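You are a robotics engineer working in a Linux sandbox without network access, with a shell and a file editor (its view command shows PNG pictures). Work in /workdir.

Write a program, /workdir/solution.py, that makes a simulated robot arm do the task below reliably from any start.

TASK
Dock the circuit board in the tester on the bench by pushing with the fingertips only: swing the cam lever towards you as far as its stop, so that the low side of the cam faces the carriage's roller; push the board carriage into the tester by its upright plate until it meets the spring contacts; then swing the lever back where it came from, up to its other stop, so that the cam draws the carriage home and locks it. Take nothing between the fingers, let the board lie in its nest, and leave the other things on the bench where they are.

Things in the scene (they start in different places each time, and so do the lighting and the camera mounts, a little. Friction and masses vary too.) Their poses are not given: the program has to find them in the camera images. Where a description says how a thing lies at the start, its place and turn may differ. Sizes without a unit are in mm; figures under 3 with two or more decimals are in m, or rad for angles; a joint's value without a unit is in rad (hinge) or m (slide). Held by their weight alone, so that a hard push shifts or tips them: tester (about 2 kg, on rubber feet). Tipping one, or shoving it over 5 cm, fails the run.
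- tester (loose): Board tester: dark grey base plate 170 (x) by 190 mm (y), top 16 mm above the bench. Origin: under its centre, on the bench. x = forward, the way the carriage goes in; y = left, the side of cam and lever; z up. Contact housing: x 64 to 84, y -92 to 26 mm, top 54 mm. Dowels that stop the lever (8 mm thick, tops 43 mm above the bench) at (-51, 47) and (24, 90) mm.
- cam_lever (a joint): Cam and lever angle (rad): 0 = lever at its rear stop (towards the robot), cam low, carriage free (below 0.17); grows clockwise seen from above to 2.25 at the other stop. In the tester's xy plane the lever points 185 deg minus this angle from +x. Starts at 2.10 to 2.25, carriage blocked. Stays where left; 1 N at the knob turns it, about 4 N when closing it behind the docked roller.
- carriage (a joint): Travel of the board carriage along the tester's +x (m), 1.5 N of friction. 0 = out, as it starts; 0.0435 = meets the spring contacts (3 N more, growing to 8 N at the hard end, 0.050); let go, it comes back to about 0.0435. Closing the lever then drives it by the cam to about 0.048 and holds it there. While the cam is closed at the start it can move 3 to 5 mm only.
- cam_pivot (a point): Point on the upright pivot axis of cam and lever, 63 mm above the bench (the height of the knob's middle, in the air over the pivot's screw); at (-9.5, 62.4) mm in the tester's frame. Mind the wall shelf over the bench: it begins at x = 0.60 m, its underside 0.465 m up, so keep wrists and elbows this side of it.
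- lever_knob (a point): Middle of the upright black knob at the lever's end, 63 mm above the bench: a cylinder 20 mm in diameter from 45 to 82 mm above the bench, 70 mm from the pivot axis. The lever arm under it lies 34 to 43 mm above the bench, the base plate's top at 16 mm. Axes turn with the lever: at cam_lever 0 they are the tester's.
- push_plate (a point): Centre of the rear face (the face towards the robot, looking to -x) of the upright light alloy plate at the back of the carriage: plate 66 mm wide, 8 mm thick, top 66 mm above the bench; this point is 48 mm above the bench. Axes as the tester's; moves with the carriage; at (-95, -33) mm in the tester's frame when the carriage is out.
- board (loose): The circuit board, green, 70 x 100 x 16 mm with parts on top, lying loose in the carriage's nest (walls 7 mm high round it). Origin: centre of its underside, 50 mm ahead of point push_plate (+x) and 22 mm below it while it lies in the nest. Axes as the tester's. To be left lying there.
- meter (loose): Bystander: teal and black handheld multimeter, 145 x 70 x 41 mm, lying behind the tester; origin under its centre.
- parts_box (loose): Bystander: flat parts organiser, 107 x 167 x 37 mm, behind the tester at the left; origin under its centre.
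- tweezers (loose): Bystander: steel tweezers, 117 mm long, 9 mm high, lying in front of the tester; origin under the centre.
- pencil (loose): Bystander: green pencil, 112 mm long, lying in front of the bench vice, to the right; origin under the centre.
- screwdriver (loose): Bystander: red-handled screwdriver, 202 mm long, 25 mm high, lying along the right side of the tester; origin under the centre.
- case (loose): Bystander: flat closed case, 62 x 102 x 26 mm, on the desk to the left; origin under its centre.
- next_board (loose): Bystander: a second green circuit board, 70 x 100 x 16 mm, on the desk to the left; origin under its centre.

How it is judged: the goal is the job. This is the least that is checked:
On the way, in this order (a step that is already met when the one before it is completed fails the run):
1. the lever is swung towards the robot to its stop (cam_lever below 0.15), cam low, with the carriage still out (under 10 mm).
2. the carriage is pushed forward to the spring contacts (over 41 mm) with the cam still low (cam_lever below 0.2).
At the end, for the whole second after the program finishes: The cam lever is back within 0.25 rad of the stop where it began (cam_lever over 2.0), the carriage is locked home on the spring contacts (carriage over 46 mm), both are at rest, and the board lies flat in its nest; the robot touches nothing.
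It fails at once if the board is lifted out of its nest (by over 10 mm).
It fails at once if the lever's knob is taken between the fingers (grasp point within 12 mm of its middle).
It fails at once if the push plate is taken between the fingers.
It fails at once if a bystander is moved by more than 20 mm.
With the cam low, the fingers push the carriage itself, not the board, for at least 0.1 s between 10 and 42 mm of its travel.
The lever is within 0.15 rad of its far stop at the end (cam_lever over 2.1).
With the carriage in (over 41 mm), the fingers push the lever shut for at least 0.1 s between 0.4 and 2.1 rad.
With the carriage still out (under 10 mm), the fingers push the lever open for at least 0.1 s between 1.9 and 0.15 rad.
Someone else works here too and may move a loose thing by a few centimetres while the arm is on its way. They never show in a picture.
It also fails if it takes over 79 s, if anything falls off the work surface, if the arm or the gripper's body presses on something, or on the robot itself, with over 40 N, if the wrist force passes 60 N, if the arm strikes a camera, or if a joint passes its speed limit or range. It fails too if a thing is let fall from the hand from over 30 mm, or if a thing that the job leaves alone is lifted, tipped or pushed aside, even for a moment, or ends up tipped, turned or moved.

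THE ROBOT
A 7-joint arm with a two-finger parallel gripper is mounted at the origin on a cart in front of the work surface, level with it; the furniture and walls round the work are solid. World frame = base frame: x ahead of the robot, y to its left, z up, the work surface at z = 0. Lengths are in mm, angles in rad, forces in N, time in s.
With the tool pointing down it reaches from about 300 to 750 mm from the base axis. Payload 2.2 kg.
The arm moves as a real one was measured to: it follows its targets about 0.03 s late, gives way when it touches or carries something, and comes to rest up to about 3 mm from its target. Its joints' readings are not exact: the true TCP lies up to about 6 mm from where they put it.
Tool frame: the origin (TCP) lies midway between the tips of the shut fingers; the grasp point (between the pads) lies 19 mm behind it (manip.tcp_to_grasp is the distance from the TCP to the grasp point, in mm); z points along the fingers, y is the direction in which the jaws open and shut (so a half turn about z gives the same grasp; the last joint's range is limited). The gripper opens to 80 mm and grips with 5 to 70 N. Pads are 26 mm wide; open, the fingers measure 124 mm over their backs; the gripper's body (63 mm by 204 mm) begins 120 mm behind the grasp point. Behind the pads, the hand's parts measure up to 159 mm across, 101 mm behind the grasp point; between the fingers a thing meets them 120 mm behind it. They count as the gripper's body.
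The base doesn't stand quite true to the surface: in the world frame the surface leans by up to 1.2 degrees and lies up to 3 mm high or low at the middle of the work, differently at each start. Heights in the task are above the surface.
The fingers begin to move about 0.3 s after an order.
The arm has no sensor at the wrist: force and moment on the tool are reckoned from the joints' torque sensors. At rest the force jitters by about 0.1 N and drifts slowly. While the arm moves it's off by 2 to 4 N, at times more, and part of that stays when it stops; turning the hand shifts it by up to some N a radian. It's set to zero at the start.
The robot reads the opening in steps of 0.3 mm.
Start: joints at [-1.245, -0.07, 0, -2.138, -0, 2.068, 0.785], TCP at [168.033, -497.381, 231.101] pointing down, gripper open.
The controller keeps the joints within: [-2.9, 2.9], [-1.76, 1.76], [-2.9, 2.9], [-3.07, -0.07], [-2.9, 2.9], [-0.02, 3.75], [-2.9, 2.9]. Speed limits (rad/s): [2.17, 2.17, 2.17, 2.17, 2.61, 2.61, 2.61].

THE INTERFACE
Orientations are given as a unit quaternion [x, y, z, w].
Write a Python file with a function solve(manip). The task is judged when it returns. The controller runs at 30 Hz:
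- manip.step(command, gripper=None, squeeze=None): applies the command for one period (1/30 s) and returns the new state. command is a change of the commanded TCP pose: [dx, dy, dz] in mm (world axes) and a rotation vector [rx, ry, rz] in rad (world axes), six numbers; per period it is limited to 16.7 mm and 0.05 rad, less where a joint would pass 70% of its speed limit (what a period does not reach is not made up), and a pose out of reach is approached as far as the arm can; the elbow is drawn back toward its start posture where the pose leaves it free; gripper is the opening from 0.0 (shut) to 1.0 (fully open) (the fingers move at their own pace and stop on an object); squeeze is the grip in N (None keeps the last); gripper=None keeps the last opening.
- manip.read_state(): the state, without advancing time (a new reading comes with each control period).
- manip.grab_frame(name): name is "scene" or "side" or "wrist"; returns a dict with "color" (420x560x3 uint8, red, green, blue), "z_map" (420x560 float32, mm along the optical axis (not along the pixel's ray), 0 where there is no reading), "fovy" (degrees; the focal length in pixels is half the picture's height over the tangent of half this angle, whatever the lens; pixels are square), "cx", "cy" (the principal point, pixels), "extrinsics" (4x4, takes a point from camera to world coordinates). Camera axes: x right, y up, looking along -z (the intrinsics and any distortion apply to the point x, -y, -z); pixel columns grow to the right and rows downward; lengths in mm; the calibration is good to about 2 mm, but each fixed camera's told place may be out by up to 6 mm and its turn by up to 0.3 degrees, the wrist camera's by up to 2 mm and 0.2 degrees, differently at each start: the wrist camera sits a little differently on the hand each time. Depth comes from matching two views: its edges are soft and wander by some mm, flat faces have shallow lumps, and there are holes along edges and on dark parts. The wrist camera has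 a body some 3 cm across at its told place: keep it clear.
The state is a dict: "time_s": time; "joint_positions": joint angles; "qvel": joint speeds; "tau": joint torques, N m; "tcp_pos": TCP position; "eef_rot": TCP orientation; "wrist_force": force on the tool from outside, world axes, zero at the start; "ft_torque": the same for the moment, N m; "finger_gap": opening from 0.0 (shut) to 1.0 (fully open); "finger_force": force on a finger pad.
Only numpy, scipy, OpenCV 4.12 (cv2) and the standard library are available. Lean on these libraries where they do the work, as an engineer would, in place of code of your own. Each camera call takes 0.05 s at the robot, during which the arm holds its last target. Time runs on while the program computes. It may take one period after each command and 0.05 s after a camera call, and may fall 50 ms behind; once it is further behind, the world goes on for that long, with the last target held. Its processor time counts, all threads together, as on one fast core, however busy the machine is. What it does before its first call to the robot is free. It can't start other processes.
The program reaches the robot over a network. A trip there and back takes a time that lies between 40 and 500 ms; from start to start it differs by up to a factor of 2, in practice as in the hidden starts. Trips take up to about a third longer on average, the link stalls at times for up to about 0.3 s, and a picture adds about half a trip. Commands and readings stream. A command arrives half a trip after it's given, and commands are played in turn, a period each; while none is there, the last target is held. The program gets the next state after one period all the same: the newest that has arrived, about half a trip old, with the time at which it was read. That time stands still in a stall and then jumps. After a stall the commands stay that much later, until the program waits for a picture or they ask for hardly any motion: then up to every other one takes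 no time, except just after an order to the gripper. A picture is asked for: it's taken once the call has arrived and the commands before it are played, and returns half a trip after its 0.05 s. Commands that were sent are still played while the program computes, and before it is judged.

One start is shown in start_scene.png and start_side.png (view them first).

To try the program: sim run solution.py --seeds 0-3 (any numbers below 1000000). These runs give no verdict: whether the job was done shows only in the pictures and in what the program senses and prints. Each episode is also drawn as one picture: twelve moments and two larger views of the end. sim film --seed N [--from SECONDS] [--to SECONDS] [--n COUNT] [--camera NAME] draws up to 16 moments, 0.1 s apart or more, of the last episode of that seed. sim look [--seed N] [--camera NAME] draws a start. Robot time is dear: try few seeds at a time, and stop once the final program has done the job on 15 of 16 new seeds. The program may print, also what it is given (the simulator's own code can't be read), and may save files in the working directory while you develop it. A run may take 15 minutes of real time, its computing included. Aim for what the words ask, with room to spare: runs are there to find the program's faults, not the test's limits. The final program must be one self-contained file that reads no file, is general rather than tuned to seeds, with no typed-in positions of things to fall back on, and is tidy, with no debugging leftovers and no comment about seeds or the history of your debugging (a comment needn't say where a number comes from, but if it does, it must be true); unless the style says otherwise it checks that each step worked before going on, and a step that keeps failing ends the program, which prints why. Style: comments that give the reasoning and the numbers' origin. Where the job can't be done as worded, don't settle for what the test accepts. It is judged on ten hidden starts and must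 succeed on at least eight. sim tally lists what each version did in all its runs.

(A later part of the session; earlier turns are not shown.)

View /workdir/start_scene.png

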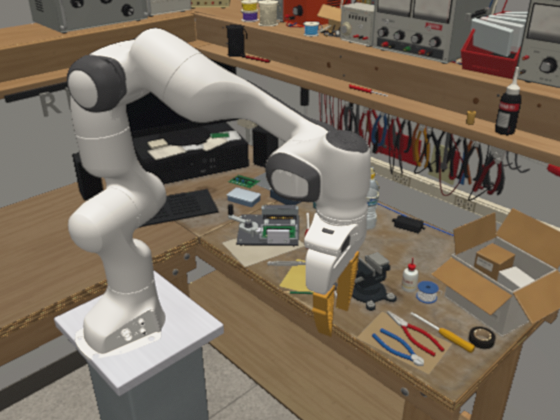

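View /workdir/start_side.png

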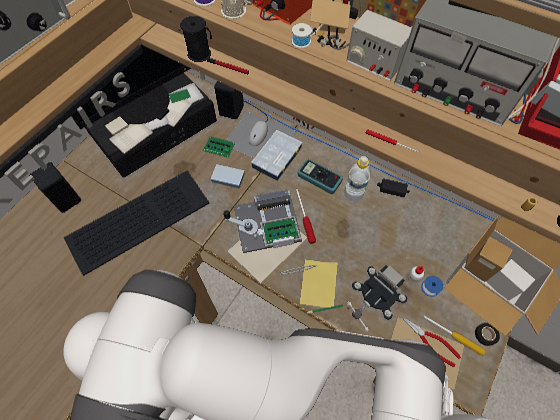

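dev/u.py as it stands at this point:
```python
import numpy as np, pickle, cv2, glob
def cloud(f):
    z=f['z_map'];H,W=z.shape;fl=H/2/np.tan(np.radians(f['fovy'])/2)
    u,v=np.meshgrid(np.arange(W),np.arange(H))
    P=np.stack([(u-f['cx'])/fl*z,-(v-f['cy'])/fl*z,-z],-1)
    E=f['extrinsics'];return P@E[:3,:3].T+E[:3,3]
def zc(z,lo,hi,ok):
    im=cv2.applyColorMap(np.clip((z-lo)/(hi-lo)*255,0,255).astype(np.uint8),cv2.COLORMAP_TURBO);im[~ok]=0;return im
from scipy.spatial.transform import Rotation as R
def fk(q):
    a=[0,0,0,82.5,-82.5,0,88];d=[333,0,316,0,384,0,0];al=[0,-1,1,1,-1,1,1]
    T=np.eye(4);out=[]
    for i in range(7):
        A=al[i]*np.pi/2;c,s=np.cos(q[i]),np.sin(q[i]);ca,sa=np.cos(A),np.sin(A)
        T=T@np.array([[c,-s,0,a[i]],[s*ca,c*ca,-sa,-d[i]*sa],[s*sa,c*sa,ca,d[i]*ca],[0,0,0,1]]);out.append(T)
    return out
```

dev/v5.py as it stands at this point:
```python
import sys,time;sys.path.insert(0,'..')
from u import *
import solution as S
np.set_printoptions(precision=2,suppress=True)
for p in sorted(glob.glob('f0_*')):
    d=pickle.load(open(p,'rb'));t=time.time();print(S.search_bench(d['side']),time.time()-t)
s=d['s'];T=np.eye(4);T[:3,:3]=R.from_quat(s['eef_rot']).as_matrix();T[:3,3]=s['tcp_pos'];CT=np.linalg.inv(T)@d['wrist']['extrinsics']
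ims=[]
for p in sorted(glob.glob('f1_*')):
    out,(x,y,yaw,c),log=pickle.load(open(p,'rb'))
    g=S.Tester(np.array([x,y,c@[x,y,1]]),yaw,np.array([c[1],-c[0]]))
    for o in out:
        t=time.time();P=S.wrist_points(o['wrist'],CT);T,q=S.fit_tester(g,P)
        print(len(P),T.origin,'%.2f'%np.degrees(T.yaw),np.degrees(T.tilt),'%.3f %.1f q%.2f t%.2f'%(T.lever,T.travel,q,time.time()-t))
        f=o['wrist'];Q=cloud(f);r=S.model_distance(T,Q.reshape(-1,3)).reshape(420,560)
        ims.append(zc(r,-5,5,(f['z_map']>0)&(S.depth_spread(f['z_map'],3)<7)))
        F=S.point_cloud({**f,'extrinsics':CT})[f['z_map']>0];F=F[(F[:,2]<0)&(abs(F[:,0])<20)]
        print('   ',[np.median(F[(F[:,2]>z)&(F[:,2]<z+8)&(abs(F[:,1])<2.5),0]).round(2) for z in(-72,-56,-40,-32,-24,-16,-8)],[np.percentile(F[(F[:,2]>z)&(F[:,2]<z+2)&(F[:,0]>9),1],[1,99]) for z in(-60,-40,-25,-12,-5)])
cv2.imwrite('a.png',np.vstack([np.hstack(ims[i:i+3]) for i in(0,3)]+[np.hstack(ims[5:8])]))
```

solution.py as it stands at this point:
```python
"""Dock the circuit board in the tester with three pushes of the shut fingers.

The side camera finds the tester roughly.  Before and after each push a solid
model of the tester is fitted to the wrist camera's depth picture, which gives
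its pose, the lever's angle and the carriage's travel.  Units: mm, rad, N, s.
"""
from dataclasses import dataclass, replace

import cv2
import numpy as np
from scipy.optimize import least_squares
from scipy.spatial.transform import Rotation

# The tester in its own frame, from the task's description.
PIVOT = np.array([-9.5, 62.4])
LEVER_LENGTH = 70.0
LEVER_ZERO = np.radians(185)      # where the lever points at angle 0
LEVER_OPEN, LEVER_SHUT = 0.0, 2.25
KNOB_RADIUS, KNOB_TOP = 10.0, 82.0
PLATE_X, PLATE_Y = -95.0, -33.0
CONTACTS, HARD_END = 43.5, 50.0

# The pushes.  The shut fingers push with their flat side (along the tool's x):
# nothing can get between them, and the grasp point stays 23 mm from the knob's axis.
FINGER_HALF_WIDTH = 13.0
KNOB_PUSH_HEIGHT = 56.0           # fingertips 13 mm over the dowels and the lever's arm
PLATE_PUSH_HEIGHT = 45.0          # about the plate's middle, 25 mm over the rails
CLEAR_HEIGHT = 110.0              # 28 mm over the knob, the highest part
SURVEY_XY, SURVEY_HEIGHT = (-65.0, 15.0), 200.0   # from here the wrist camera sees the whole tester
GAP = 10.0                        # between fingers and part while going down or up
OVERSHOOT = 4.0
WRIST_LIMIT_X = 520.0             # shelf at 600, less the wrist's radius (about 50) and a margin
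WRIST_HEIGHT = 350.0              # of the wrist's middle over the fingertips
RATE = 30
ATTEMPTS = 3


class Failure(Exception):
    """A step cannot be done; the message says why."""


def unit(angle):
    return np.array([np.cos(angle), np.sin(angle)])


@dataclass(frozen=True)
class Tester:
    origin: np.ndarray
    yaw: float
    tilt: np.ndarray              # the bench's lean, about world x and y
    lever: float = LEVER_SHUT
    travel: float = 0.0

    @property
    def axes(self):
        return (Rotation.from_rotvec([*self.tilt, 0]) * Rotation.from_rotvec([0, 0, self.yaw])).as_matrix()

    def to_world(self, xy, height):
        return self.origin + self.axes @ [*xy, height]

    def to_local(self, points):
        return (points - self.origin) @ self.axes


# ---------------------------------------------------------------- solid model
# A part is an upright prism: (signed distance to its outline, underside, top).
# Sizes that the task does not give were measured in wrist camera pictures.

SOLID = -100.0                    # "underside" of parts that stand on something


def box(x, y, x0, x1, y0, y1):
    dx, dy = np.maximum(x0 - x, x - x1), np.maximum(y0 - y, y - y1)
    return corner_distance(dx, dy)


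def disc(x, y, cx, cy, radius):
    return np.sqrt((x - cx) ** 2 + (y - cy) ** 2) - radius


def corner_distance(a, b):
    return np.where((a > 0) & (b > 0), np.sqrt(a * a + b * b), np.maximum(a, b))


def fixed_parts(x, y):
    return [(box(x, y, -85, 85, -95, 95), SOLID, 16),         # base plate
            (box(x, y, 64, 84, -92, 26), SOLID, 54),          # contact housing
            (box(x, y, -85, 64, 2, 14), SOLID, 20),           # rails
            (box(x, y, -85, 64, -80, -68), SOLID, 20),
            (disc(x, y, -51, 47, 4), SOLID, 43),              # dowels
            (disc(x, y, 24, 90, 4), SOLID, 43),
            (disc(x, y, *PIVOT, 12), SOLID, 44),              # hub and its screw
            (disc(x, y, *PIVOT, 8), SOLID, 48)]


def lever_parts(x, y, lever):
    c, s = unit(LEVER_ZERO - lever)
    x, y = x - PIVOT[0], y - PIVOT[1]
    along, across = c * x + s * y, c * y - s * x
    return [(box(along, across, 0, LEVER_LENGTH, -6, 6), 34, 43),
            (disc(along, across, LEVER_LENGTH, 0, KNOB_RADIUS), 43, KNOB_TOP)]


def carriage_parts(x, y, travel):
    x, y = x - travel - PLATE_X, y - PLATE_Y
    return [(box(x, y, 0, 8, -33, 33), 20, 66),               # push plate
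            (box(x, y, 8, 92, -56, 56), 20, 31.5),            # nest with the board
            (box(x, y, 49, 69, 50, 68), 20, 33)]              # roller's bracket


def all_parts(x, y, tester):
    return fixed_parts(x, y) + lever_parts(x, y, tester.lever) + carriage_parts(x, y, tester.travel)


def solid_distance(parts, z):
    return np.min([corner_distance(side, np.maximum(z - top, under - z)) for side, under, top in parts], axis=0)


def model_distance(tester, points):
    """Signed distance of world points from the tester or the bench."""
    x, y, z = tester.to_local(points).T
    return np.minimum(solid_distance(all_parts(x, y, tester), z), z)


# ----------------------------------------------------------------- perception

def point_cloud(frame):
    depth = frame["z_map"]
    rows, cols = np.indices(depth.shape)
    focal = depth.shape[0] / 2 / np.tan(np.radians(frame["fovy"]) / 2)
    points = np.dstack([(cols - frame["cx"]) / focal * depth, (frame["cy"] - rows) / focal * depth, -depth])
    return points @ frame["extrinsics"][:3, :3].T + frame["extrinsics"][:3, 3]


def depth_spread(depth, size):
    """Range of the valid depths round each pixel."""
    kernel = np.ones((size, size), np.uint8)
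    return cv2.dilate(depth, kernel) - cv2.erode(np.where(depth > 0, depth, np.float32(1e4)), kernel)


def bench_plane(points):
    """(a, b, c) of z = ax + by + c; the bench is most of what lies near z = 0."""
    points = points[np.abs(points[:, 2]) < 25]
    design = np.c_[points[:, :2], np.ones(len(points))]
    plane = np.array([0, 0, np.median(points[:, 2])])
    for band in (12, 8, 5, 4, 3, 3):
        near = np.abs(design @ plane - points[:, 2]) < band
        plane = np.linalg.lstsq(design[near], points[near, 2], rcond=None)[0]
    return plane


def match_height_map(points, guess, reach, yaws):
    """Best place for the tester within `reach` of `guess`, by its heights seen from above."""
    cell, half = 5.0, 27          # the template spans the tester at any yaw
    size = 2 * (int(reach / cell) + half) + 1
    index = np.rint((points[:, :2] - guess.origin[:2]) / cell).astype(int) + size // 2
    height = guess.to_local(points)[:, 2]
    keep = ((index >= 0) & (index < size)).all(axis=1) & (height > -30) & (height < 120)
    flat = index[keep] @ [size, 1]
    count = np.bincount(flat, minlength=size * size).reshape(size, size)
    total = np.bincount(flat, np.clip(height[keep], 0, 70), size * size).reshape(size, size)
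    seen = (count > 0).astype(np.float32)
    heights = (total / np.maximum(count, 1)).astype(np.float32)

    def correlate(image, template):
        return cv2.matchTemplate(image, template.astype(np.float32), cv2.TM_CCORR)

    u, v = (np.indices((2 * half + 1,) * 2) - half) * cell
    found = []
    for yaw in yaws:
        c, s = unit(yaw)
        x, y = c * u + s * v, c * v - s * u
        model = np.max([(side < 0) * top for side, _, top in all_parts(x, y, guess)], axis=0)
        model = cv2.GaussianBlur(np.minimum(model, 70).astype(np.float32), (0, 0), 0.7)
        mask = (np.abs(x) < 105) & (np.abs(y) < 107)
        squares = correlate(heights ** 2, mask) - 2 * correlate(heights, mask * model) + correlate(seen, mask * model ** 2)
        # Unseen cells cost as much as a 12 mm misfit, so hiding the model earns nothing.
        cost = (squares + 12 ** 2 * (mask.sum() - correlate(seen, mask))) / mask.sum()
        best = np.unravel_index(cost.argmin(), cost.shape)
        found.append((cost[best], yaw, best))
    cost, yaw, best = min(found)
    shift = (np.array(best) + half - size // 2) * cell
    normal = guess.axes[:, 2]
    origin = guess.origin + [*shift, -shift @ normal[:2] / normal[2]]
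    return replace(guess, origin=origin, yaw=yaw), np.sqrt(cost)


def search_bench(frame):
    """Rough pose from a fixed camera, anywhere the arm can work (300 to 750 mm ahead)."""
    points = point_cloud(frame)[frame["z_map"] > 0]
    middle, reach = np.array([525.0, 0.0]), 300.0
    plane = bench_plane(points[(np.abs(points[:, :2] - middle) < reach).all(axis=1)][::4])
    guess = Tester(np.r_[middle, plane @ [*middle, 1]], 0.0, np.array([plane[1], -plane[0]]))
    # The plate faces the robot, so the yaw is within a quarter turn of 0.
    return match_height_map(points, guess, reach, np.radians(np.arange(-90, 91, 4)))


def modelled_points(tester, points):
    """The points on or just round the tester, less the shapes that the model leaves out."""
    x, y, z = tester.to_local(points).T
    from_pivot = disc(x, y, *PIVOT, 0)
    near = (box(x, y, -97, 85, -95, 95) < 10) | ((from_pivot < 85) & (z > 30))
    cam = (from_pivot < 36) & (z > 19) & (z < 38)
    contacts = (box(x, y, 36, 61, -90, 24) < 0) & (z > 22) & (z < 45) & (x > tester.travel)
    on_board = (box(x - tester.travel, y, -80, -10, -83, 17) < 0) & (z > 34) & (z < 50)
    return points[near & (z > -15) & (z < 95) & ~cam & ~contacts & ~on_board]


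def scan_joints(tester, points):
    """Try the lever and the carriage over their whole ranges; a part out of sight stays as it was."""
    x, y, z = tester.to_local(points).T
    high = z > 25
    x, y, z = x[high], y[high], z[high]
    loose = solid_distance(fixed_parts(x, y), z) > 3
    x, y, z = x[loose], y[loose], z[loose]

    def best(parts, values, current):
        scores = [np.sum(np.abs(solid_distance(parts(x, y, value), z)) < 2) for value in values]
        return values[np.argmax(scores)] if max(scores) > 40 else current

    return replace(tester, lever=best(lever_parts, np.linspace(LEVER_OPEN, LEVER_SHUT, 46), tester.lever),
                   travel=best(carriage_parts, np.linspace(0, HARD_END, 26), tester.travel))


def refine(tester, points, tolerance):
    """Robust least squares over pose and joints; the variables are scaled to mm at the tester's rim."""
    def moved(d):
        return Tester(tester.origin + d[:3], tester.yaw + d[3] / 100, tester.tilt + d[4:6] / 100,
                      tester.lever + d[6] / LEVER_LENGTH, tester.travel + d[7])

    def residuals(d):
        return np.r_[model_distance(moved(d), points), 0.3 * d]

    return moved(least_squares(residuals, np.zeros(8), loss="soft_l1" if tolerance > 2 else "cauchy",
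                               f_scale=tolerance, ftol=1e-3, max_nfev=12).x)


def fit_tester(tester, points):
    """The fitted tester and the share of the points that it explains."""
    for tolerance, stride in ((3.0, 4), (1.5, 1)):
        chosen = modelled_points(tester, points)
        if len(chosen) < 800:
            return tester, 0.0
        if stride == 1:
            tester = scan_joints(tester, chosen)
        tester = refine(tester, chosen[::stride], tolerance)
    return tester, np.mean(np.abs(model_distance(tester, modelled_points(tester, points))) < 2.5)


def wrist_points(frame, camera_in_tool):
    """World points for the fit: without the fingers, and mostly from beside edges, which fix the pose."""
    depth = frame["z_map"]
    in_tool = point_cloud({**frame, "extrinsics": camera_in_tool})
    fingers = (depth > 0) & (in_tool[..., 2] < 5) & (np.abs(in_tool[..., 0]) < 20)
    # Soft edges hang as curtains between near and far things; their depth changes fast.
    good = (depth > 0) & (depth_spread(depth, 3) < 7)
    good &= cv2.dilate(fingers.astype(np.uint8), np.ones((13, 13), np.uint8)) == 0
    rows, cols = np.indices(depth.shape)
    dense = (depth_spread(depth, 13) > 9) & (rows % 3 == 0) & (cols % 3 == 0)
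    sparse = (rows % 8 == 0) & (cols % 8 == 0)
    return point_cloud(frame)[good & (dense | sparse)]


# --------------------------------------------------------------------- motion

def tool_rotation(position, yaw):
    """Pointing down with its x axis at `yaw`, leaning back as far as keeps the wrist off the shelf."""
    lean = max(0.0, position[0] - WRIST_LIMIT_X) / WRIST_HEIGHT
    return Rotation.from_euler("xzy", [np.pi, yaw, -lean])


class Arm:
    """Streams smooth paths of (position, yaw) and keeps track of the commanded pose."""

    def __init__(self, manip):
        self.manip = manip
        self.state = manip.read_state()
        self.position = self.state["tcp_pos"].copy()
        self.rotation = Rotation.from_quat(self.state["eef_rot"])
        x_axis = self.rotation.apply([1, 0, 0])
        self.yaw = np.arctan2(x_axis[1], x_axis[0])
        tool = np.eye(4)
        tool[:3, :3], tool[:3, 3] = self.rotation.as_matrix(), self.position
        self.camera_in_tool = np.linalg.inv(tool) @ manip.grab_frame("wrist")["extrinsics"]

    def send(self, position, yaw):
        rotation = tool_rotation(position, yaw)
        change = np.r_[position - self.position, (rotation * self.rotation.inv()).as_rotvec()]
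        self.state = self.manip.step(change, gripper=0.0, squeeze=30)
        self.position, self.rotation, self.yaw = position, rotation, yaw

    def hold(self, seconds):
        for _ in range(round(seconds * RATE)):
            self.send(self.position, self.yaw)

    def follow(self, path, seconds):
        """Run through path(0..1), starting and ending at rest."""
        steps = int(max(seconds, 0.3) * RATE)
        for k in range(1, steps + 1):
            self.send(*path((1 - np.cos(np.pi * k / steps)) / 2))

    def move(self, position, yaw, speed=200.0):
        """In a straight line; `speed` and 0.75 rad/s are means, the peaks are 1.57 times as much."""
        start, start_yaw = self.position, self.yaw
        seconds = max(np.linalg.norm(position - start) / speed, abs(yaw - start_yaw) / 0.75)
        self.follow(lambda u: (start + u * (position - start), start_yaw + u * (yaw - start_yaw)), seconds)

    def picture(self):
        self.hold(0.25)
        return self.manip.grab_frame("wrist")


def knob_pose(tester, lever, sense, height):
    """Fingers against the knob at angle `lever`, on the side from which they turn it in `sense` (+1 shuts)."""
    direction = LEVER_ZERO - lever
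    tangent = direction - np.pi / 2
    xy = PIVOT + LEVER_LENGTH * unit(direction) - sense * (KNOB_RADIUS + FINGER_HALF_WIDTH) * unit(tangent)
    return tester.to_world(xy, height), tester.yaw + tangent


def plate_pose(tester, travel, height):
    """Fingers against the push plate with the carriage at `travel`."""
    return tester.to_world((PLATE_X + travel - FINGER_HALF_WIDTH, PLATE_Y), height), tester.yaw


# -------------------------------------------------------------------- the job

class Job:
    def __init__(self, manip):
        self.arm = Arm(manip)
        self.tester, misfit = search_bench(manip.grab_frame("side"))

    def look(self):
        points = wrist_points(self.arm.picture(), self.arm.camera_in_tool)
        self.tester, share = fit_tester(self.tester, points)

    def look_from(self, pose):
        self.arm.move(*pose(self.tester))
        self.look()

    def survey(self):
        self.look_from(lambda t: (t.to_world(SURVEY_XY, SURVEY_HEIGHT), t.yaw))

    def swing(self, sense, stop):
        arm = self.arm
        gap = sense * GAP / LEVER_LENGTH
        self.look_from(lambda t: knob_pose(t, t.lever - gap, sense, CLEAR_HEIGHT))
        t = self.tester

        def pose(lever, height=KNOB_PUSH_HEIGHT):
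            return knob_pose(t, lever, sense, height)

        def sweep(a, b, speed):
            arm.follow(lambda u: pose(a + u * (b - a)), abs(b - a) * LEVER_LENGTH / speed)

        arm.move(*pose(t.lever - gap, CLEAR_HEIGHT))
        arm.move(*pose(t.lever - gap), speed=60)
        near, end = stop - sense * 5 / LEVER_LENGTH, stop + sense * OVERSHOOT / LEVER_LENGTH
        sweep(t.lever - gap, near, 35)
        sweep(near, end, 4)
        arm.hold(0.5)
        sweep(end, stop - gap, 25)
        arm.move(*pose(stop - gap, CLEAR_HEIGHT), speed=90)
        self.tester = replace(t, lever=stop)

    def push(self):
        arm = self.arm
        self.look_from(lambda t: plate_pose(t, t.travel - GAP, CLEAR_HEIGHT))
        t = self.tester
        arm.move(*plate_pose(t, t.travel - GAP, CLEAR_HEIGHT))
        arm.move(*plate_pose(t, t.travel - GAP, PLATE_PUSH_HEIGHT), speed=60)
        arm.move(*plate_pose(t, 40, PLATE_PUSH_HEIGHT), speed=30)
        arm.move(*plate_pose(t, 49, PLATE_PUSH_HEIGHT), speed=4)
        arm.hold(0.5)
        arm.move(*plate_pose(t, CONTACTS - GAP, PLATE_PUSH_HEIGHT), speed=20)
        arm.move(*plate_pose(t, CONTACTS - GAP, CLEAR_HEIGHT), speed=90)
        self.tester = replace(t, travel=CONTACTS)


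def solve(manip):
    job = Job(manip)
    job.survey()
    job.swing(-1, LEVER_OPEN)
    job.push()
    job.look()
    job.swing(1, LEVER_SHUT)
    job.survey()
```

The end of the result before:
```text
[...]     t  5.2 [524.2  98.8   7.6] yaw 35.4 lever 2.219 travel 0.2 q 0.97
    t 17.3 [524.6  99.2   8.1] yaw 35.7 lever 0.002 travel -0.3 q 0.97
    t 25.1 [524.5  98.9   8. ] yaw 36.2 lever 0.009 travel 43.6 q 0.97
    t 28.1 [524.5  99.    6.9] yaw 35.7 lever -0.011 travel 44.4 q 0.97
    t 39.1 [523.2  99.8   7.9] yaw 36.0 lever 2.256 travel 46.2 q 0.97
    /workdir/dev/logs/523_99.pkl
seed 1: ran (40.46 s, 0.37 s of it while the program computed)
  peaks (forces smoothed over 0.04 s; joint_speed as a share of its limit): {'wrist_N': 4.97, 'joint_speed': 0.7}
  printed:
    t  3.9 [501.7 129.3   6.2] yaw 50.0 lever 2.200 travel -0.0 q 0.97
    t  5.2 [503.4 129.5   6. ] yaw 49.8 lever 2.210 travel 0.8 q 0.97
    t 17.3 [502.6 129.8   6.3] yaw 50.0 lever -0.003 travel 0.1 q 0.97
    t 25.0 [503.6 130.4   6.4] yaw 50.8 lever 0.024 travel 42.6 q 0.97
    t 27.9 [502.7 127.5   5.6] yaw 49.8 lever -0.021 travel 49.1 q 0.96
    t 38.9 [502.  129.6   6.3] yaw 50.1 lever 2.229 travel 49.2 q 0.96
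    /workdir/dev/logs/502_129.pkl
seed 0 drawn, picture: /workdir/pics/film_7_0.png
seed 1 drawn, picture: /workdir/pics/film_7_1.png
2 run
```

```bash
cd /workdir/dev; cat > plot.py <<'E'
import sys,pickle,numpy as np,cv2
from scipy.spatial.transform import Rotation as R
ims=[]
for p in sys.argv[1:]:
    S=pickle.load(open(p,'rb'))['steps'];n=len(S);X=R.from_quat(S[:,10:14]).apply([1,0,0]);Y=R.from_quat(S[:,10:14]).apply([0,1,0])
    # latency by best alignment
    lag=min(range(0,30),key=lambda k:np.median(np.linalg.norm(S[k:,4:7]-S[:n-k,1:4],axis=1)));print(p,'lag',lag)
    E=np.zeros((n,3));E[lag:]=S[:n-lag,1:4]-S[lag:,4:7]
    for D,sc in((np.c_[(S[:,7:10]*X).sum(1),(S[:,7:10]*Y).sum(1),S[:,9]],9),(np.c_[(E*X).sum(1),(E*Y).sum(1),E[:,2],S[:,6]/30],20)):
        im=np.full((360,1800,3),255,np.uint8)
        for v in range(-20,21,5 if sc<10 else 2):cv2.line(im,(0,180-v*sc),(1800,180-v*sc),(210,)*3);cv2.putText(im,str(v),(0,180-v*sc),0,.4,(0,0,0))
        for t in range(0,80,2):x=int(t/S[-1,0]*1800);cv2.line(im,(x,0),(x,360),(230,)*3);cv2.putText(im,str(t),(x,355),0,.4,(0,0,0))
        for d,c in zip(D.T,[(0,0,255),(0,160,0),(255,0,0),(0,0,0)]):cv2.polylines(im,[np.c_[S[:,0]/S[-1,0]*1800,180-d*sc].astype(np.int32)],False,c)
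        ims.append(im)
cv2.imwrite('a.png',np.vstack(ims))
E
python3 plot.py logs/523_99.pkl logs/502_129.pkl
```

View /workdir/dev/a.png

View /workdir/pics/film_7_1.png

```text
logs/523_99.pkl lag 4
logs/502_129.pkl lag 4
```

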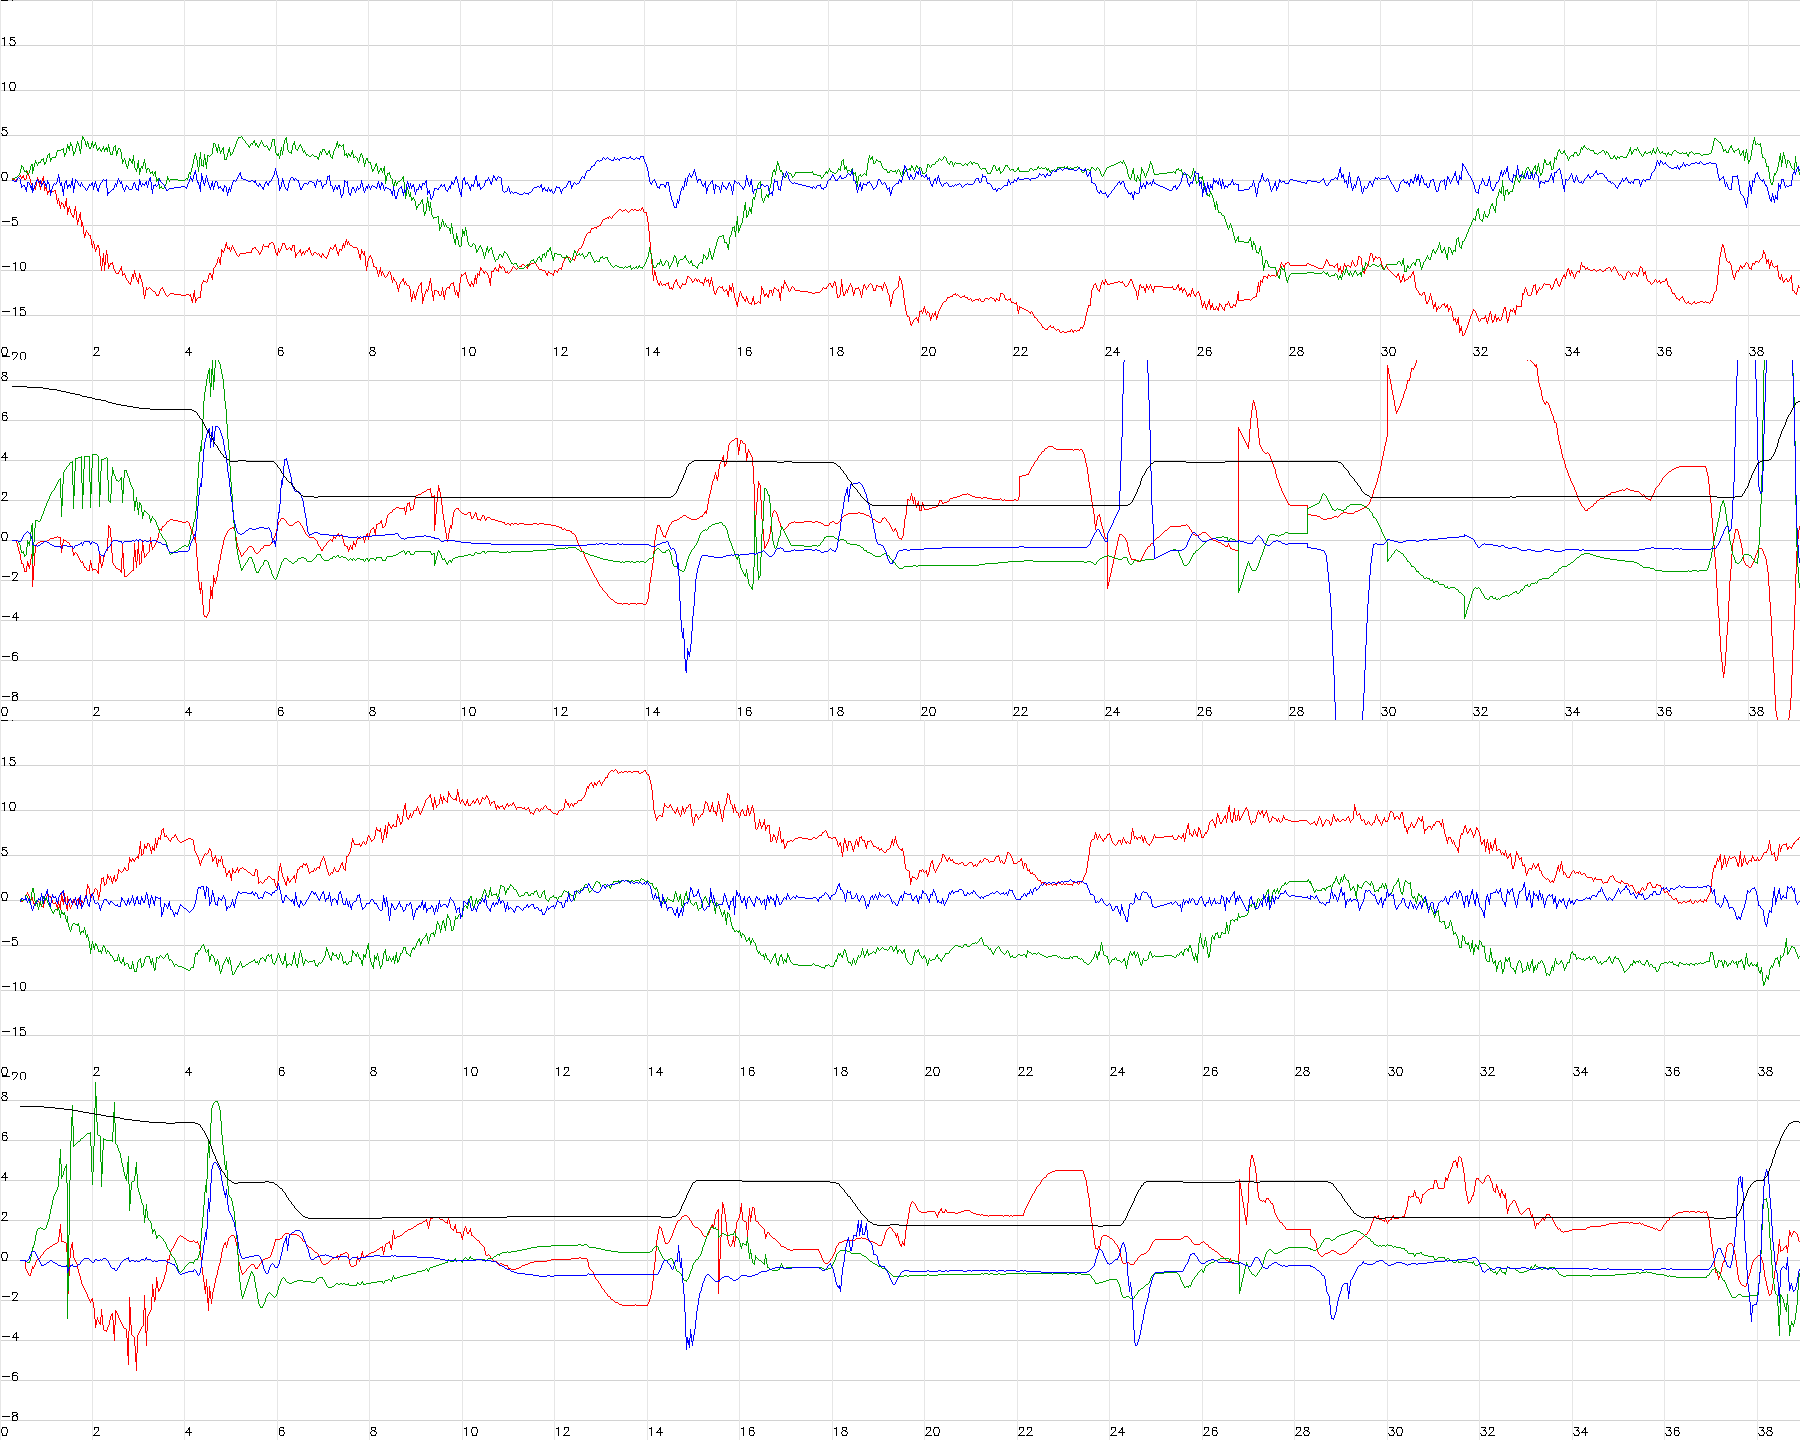

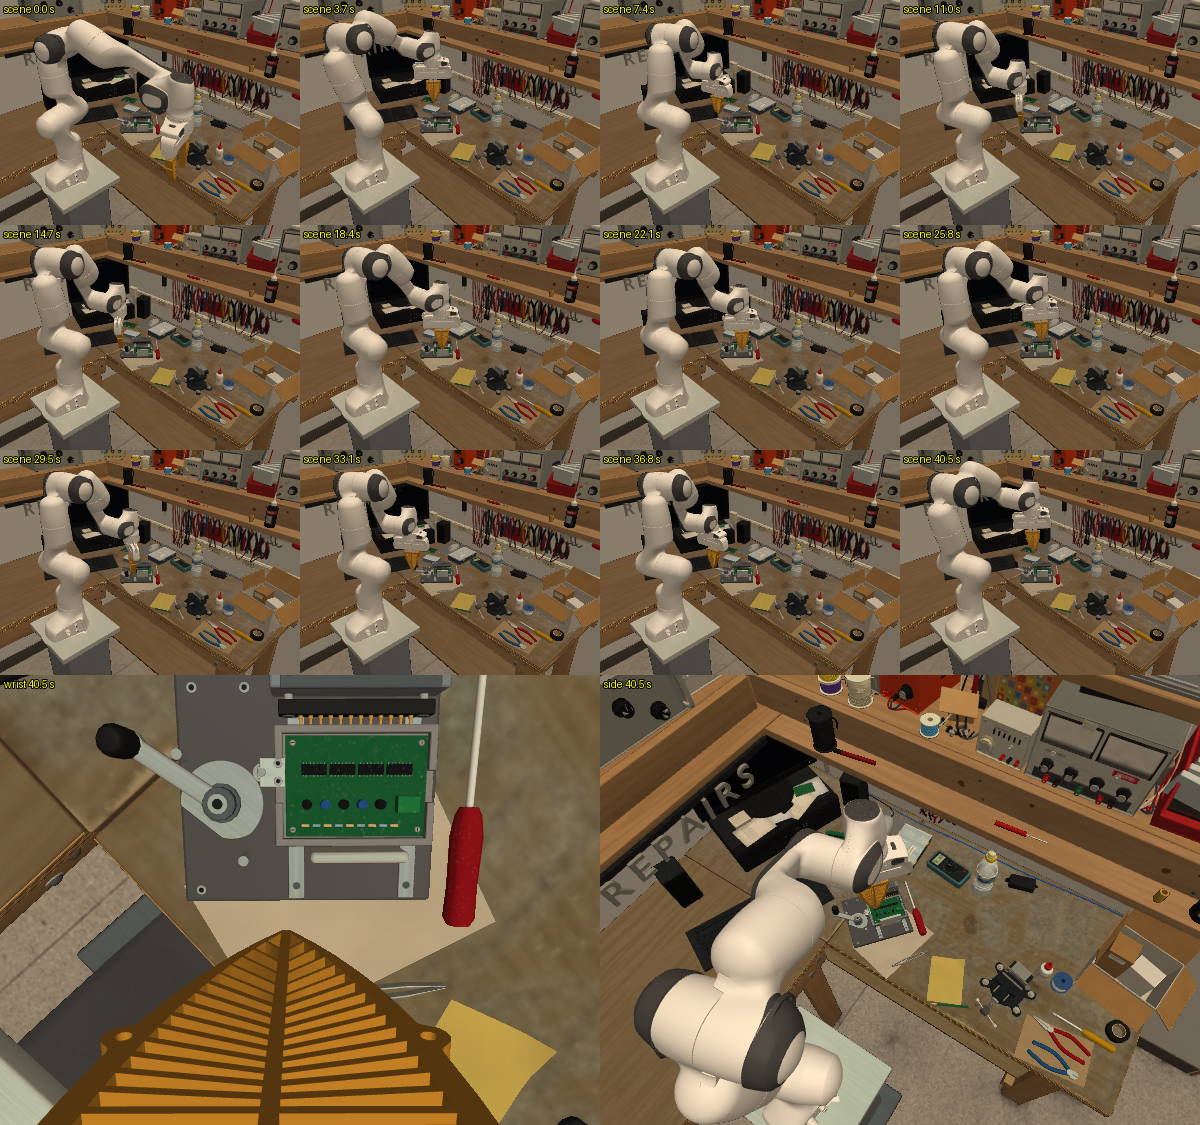

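```bash
cd /workdir/dev; cat > v6.py <<'E'
import sys,time;sys.path.insert(0,'..')
from u import *
import solution as S
from dataclasses import replace
ims=[]
for p in ['logs/523_99.pkl','logs/502_129.pkl']:
    L=pickle.load(open(p,'rb'))
    for i,true in((0,0),(2,0),(3,43.5),(5,48)):
        _,fi,o,yaw,tilt,lev,tr,q=L['fits'][i];T=S.Tester(o,yaw,tilt,lev,tr);f=L['frames'][fi][2]
        ok=(f['z_map']>0);g=(S.depth_spread(f['z_map'],3)<7)[ok];Q=T.to_local(cloud(f)[ok]);k=(abs(Q[:,1]+33)<28)&(Q[:,2]<80)
        im=np.full((80*3,1800,3),255,np.uint8)
        for x in range(-110,100,10):cv2.line(im,((x+110)*9,0),((x+110)*9,240),(220,)*3);cv2.putText(im,str(x),((x+110)*9,10),0,.4,(0,0,0))
        for (x,y,z),gg in zip(Q[k],g[k]):
            i_,j_=int(230-z*3),int((x+110)*9)
            if 0<=i_<240 and 0<=j_<1800:im[i_,j_]=(0,0,0) if gg else (255,160,0)
        for x0,x1,z in((-95+true,-87+true,66),(-87+true,-3+true,31.5),(64,84,54),(-85,85,16)):cv2.rectangle(im,(int((x0+110)*9),int(230-z*3)),(int((x1+110)*9),230),(0,0,255))
        cv2.putText(im,'%.1f'%tr,(10,50),0,1,(0,0,255));ims.append(im)
cv2.imwrite('a.png',np.vstack(ims))
E
python3 v6.py
```

View /workdir/dev/a.png

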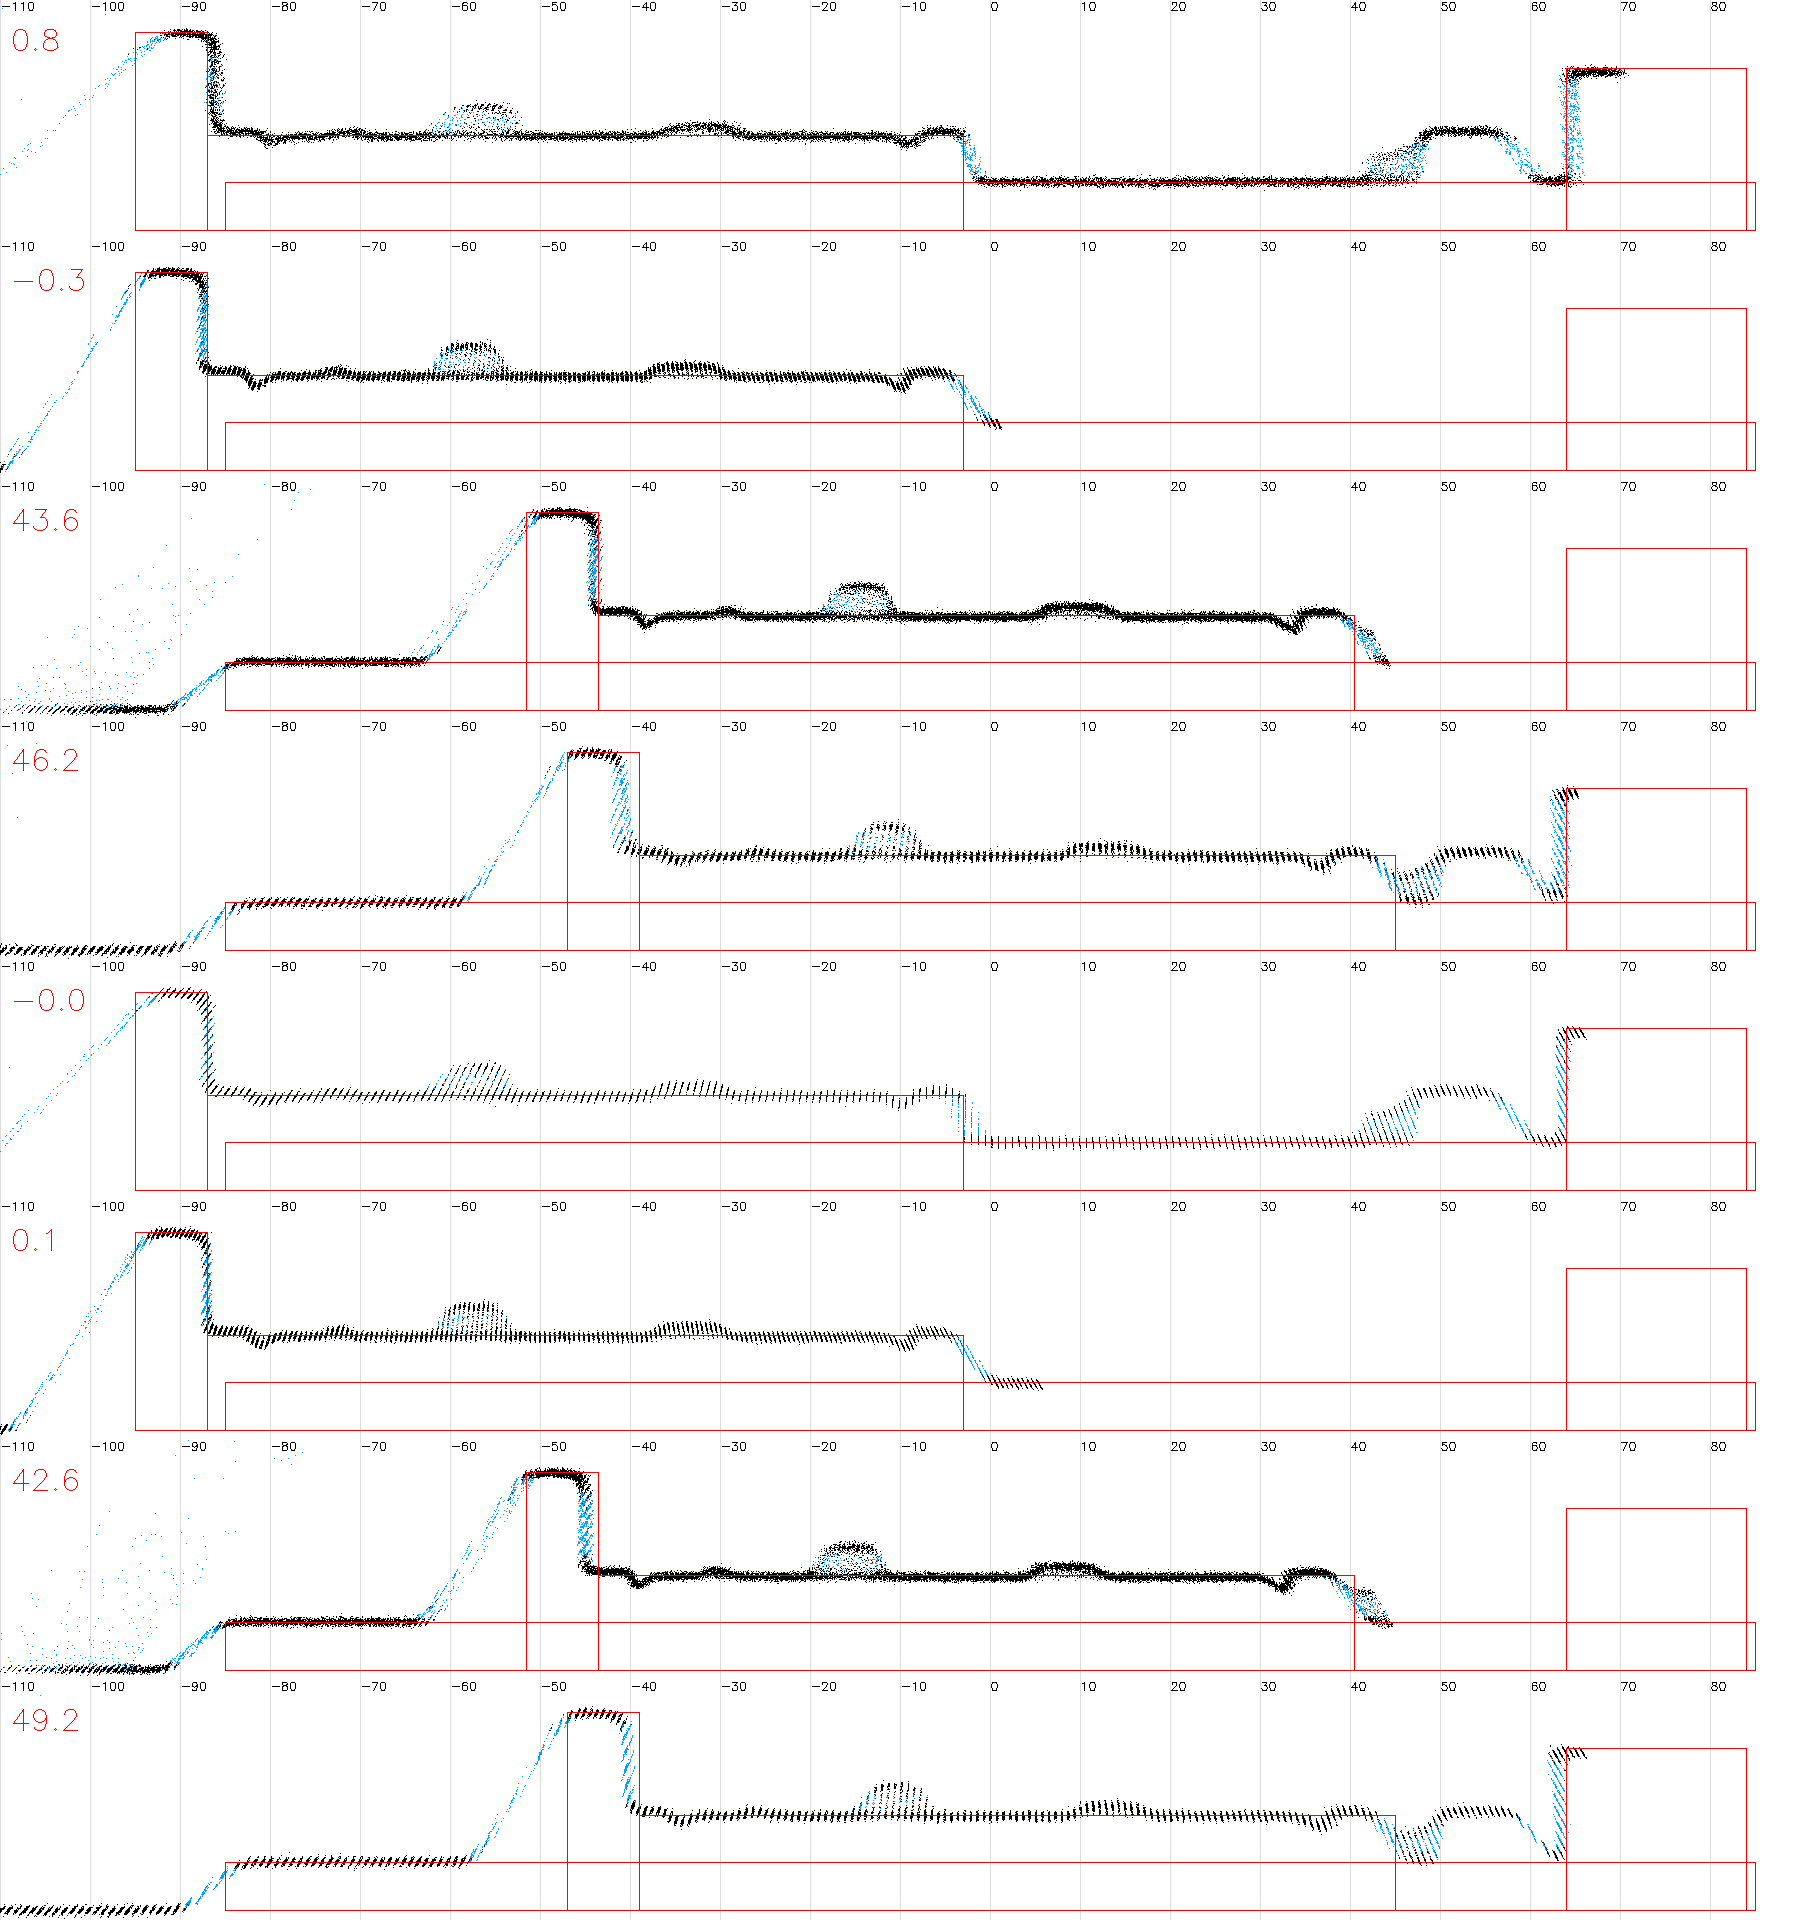

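```bash
cd /workdir/dev; cat > v7.py <<'E'
import sys,time,types
from u import *
from dataclasses import replace
np.set_printoptions(precision=1,suppress=True,linewidth=200)
src=open('../solution.py').read()
d=pickle.load(open(sorted(glob.glob('f0_*'))[0],'rb'));s=d['s'];T=np.eye(4);T[:3,:3]=R.from_quat(s['eef_rot']).as_matrix();T[:3,3]=s['tcp_pos'];CT=np.linalg.inv(T)@d['wrist']['extrinsics']
Ls=[pickle.load(open(p,'rb')) for p in ['logs/523_99.pkl','logs/502_129.pkl']]
for thr in(7,14,30):
 for er in(0,.6):
  for tol in(1.5,.8):
    s=src.replace('3) < 7)','3) < %g)'%thr).replace('corner_distance(side, np','corner_distance(side+%g, np'%er).replace('(1.5, 1))','(%g, 1))'%tol).replace('ftol=1e-3, max_nfev=12','ftol=1e-5, max_nfev=20').replace('26), SOLID, 54','26), SOLID, 53').replace('20, 31.5','20, 31.5')
    S=types.ModuleType('S');sys.modules['S']=S;exec(s,S.__dict__);out=[];t0=time.time()
    for L in Ls:
        for (_,fi,o,yaw,tilt,lev,tr,q),true in zip(L['fits'],(0,0,0,43.5,43.5,48)):
            T,q=S.fit_tester(S.Tester(o+[2,-2,1],yaw+.02,tilt,lev,true),S.wrist_points(L['frames'][fi][2],CT));out.append([T.travel-true,T.lever*70,*T.origin[:2],np.degrees(T.yaw),q])
    o=np.array(out);print(thr,er,tol,'trav',o[:,0],'lev',o[[2,3,4,8,9,10],1],o[[5,11],1]-157.5,'sd',o[:6,2:5].std(0)+o[6:,2:5].std(0),'q%.2f t%.2f'%(o[:,5].min(),(time.time()-t0)/12))
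E
OMP_NUM_THREADS=1 python3 v7.py
```

```text
7 0 1.5 trav [ 0.5  0.1 -0.7  0.1  1.2  1.2  0.1  1.   0.1 -0.8  0.5  1.4] lev [ 0.5  0.7 -0.9 -0.3  1.8 -1.7] [-0.6 -0.8] sd [1.5 1.1 0.7] q0.96 t0.26
7 0 0.8 trav [ 0.5 -0.1 -0.9 -0.1  0.9  1.2  0.2  1.  -0.1 -1.   0.4  1.3] lev [ 0.4  0.8 -1.1 -0.2  1.9 -1.9] [ 0.5 -0.8] sd [1.6 1.1 0.6] q0.96 t0.29
7 0.6 1.5 trav [ 1.3  0.4  0.3  1.   0.9  1.8  1.4  0.9  0.5 -0.   0.8  0.3] lev [-0.1 -0.  -0.8 -0.5  1.1 -1.5] [ 0.1 -0.7] sd [1.6 1.2 0.6] q0.96 t0.28
7 0.6 0.8 trav [ 1.4  0.4  0.1  0.8  0.8 -0.2  1.4  1.   0.3 -0.2  0.8 -0.3] lev [ 0.1  0.2 -0.7 -0.3  1.2 -1.5] [-0.2 -0.6] sd [1.6 1.2 0.6] q0.96 t0.27
14 0 1.5 trav [ 0.4  0.1  0.3  0.6  1.5 -1.   0.5  0.5  0.4  1.8  0.9 -0.5] lev [ 0.1  0.3 -0.9 -0.1 -0.8 -1.5] [1.  0.7] sd [1.4 1.1 0.3] q0.95 t0.25
14 0 0.8 trav [ 0.4  0.1 -0.2  0.1  0.9 -1.1  0.5  0.5  0.2  1.6  0.7 -0.6] lev [ 0.3  0.7 -0.9 -0.  -0.8 -1.4] [1.1 0.6] sd [1.4 1.1 0.3] q0.95 t0.23
14 0.6 1.5 trav [1.5 0.3 0.7 1.3 1.4 0.2 1.8 0.6 0.7 2.6 1.1 0.7] lev [-0.3 -0.2 -0.9 -0.3 -1.3 -1.3] [1.2 0.9] sd [1.6 1.4 0.3] q0.94 t0.21
14 0.6 0.8 trav [1.5 0.3 0.1 0.9 1.1 0.1 1.7 0.6 0.6 2.5 0.9 0.6] lev [ 0.   0.3 -0.8 -0.3 -1.3 -1.2] [0.9 0.7] sd [1.6 1.5 0.4] q0.94 t0.21
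30 0 1.5 trav [ 0.4  0.2  0.3  0.6  1.3 -1.   0.6  0.5  0.9  1.7  1.  -0.6] lev [ 0.1  0.2 -0.9 -0.3 -0.9 -1.4] [0.3 0.3] sd [1.2 1.  0.3] q0.94 t0.25
30 0 0.8 trav [ 0.4  0.1 -0.3  0.1  0.7 -1.1  0.5  0.5  0.5  1.6  0.9 -0.7] lev [ 0.3  0.7 -1.  -0.2 -0.9 -1.3] [0.4 0.4] sd [1.3 1.  0.3] q0.94 t0.23
30 0.6 1.5 trav [1.5 0.3 0.6 1.2 1.5 0.1 1.8 0.6 1.2 2.5 1.3 0.5] lev [-0.3 -0.3 -1.  -0.5 -1.4 -1.2] [0.7 0.7] sd [1.5 1.4 0.3] q0.93 t0.21
30 0.6 0.8 trav [ 1.5  0.2  0.2  1.   1.1 -0.   1.7  0.5  0.8  2.5  1.2  0.4] lev [-0.1  0.1 -0.9 -0.4 -1.3 -1.2] [0.4 0.5] sd [1.6 1.5 0.4] q0.93 t0.21
```

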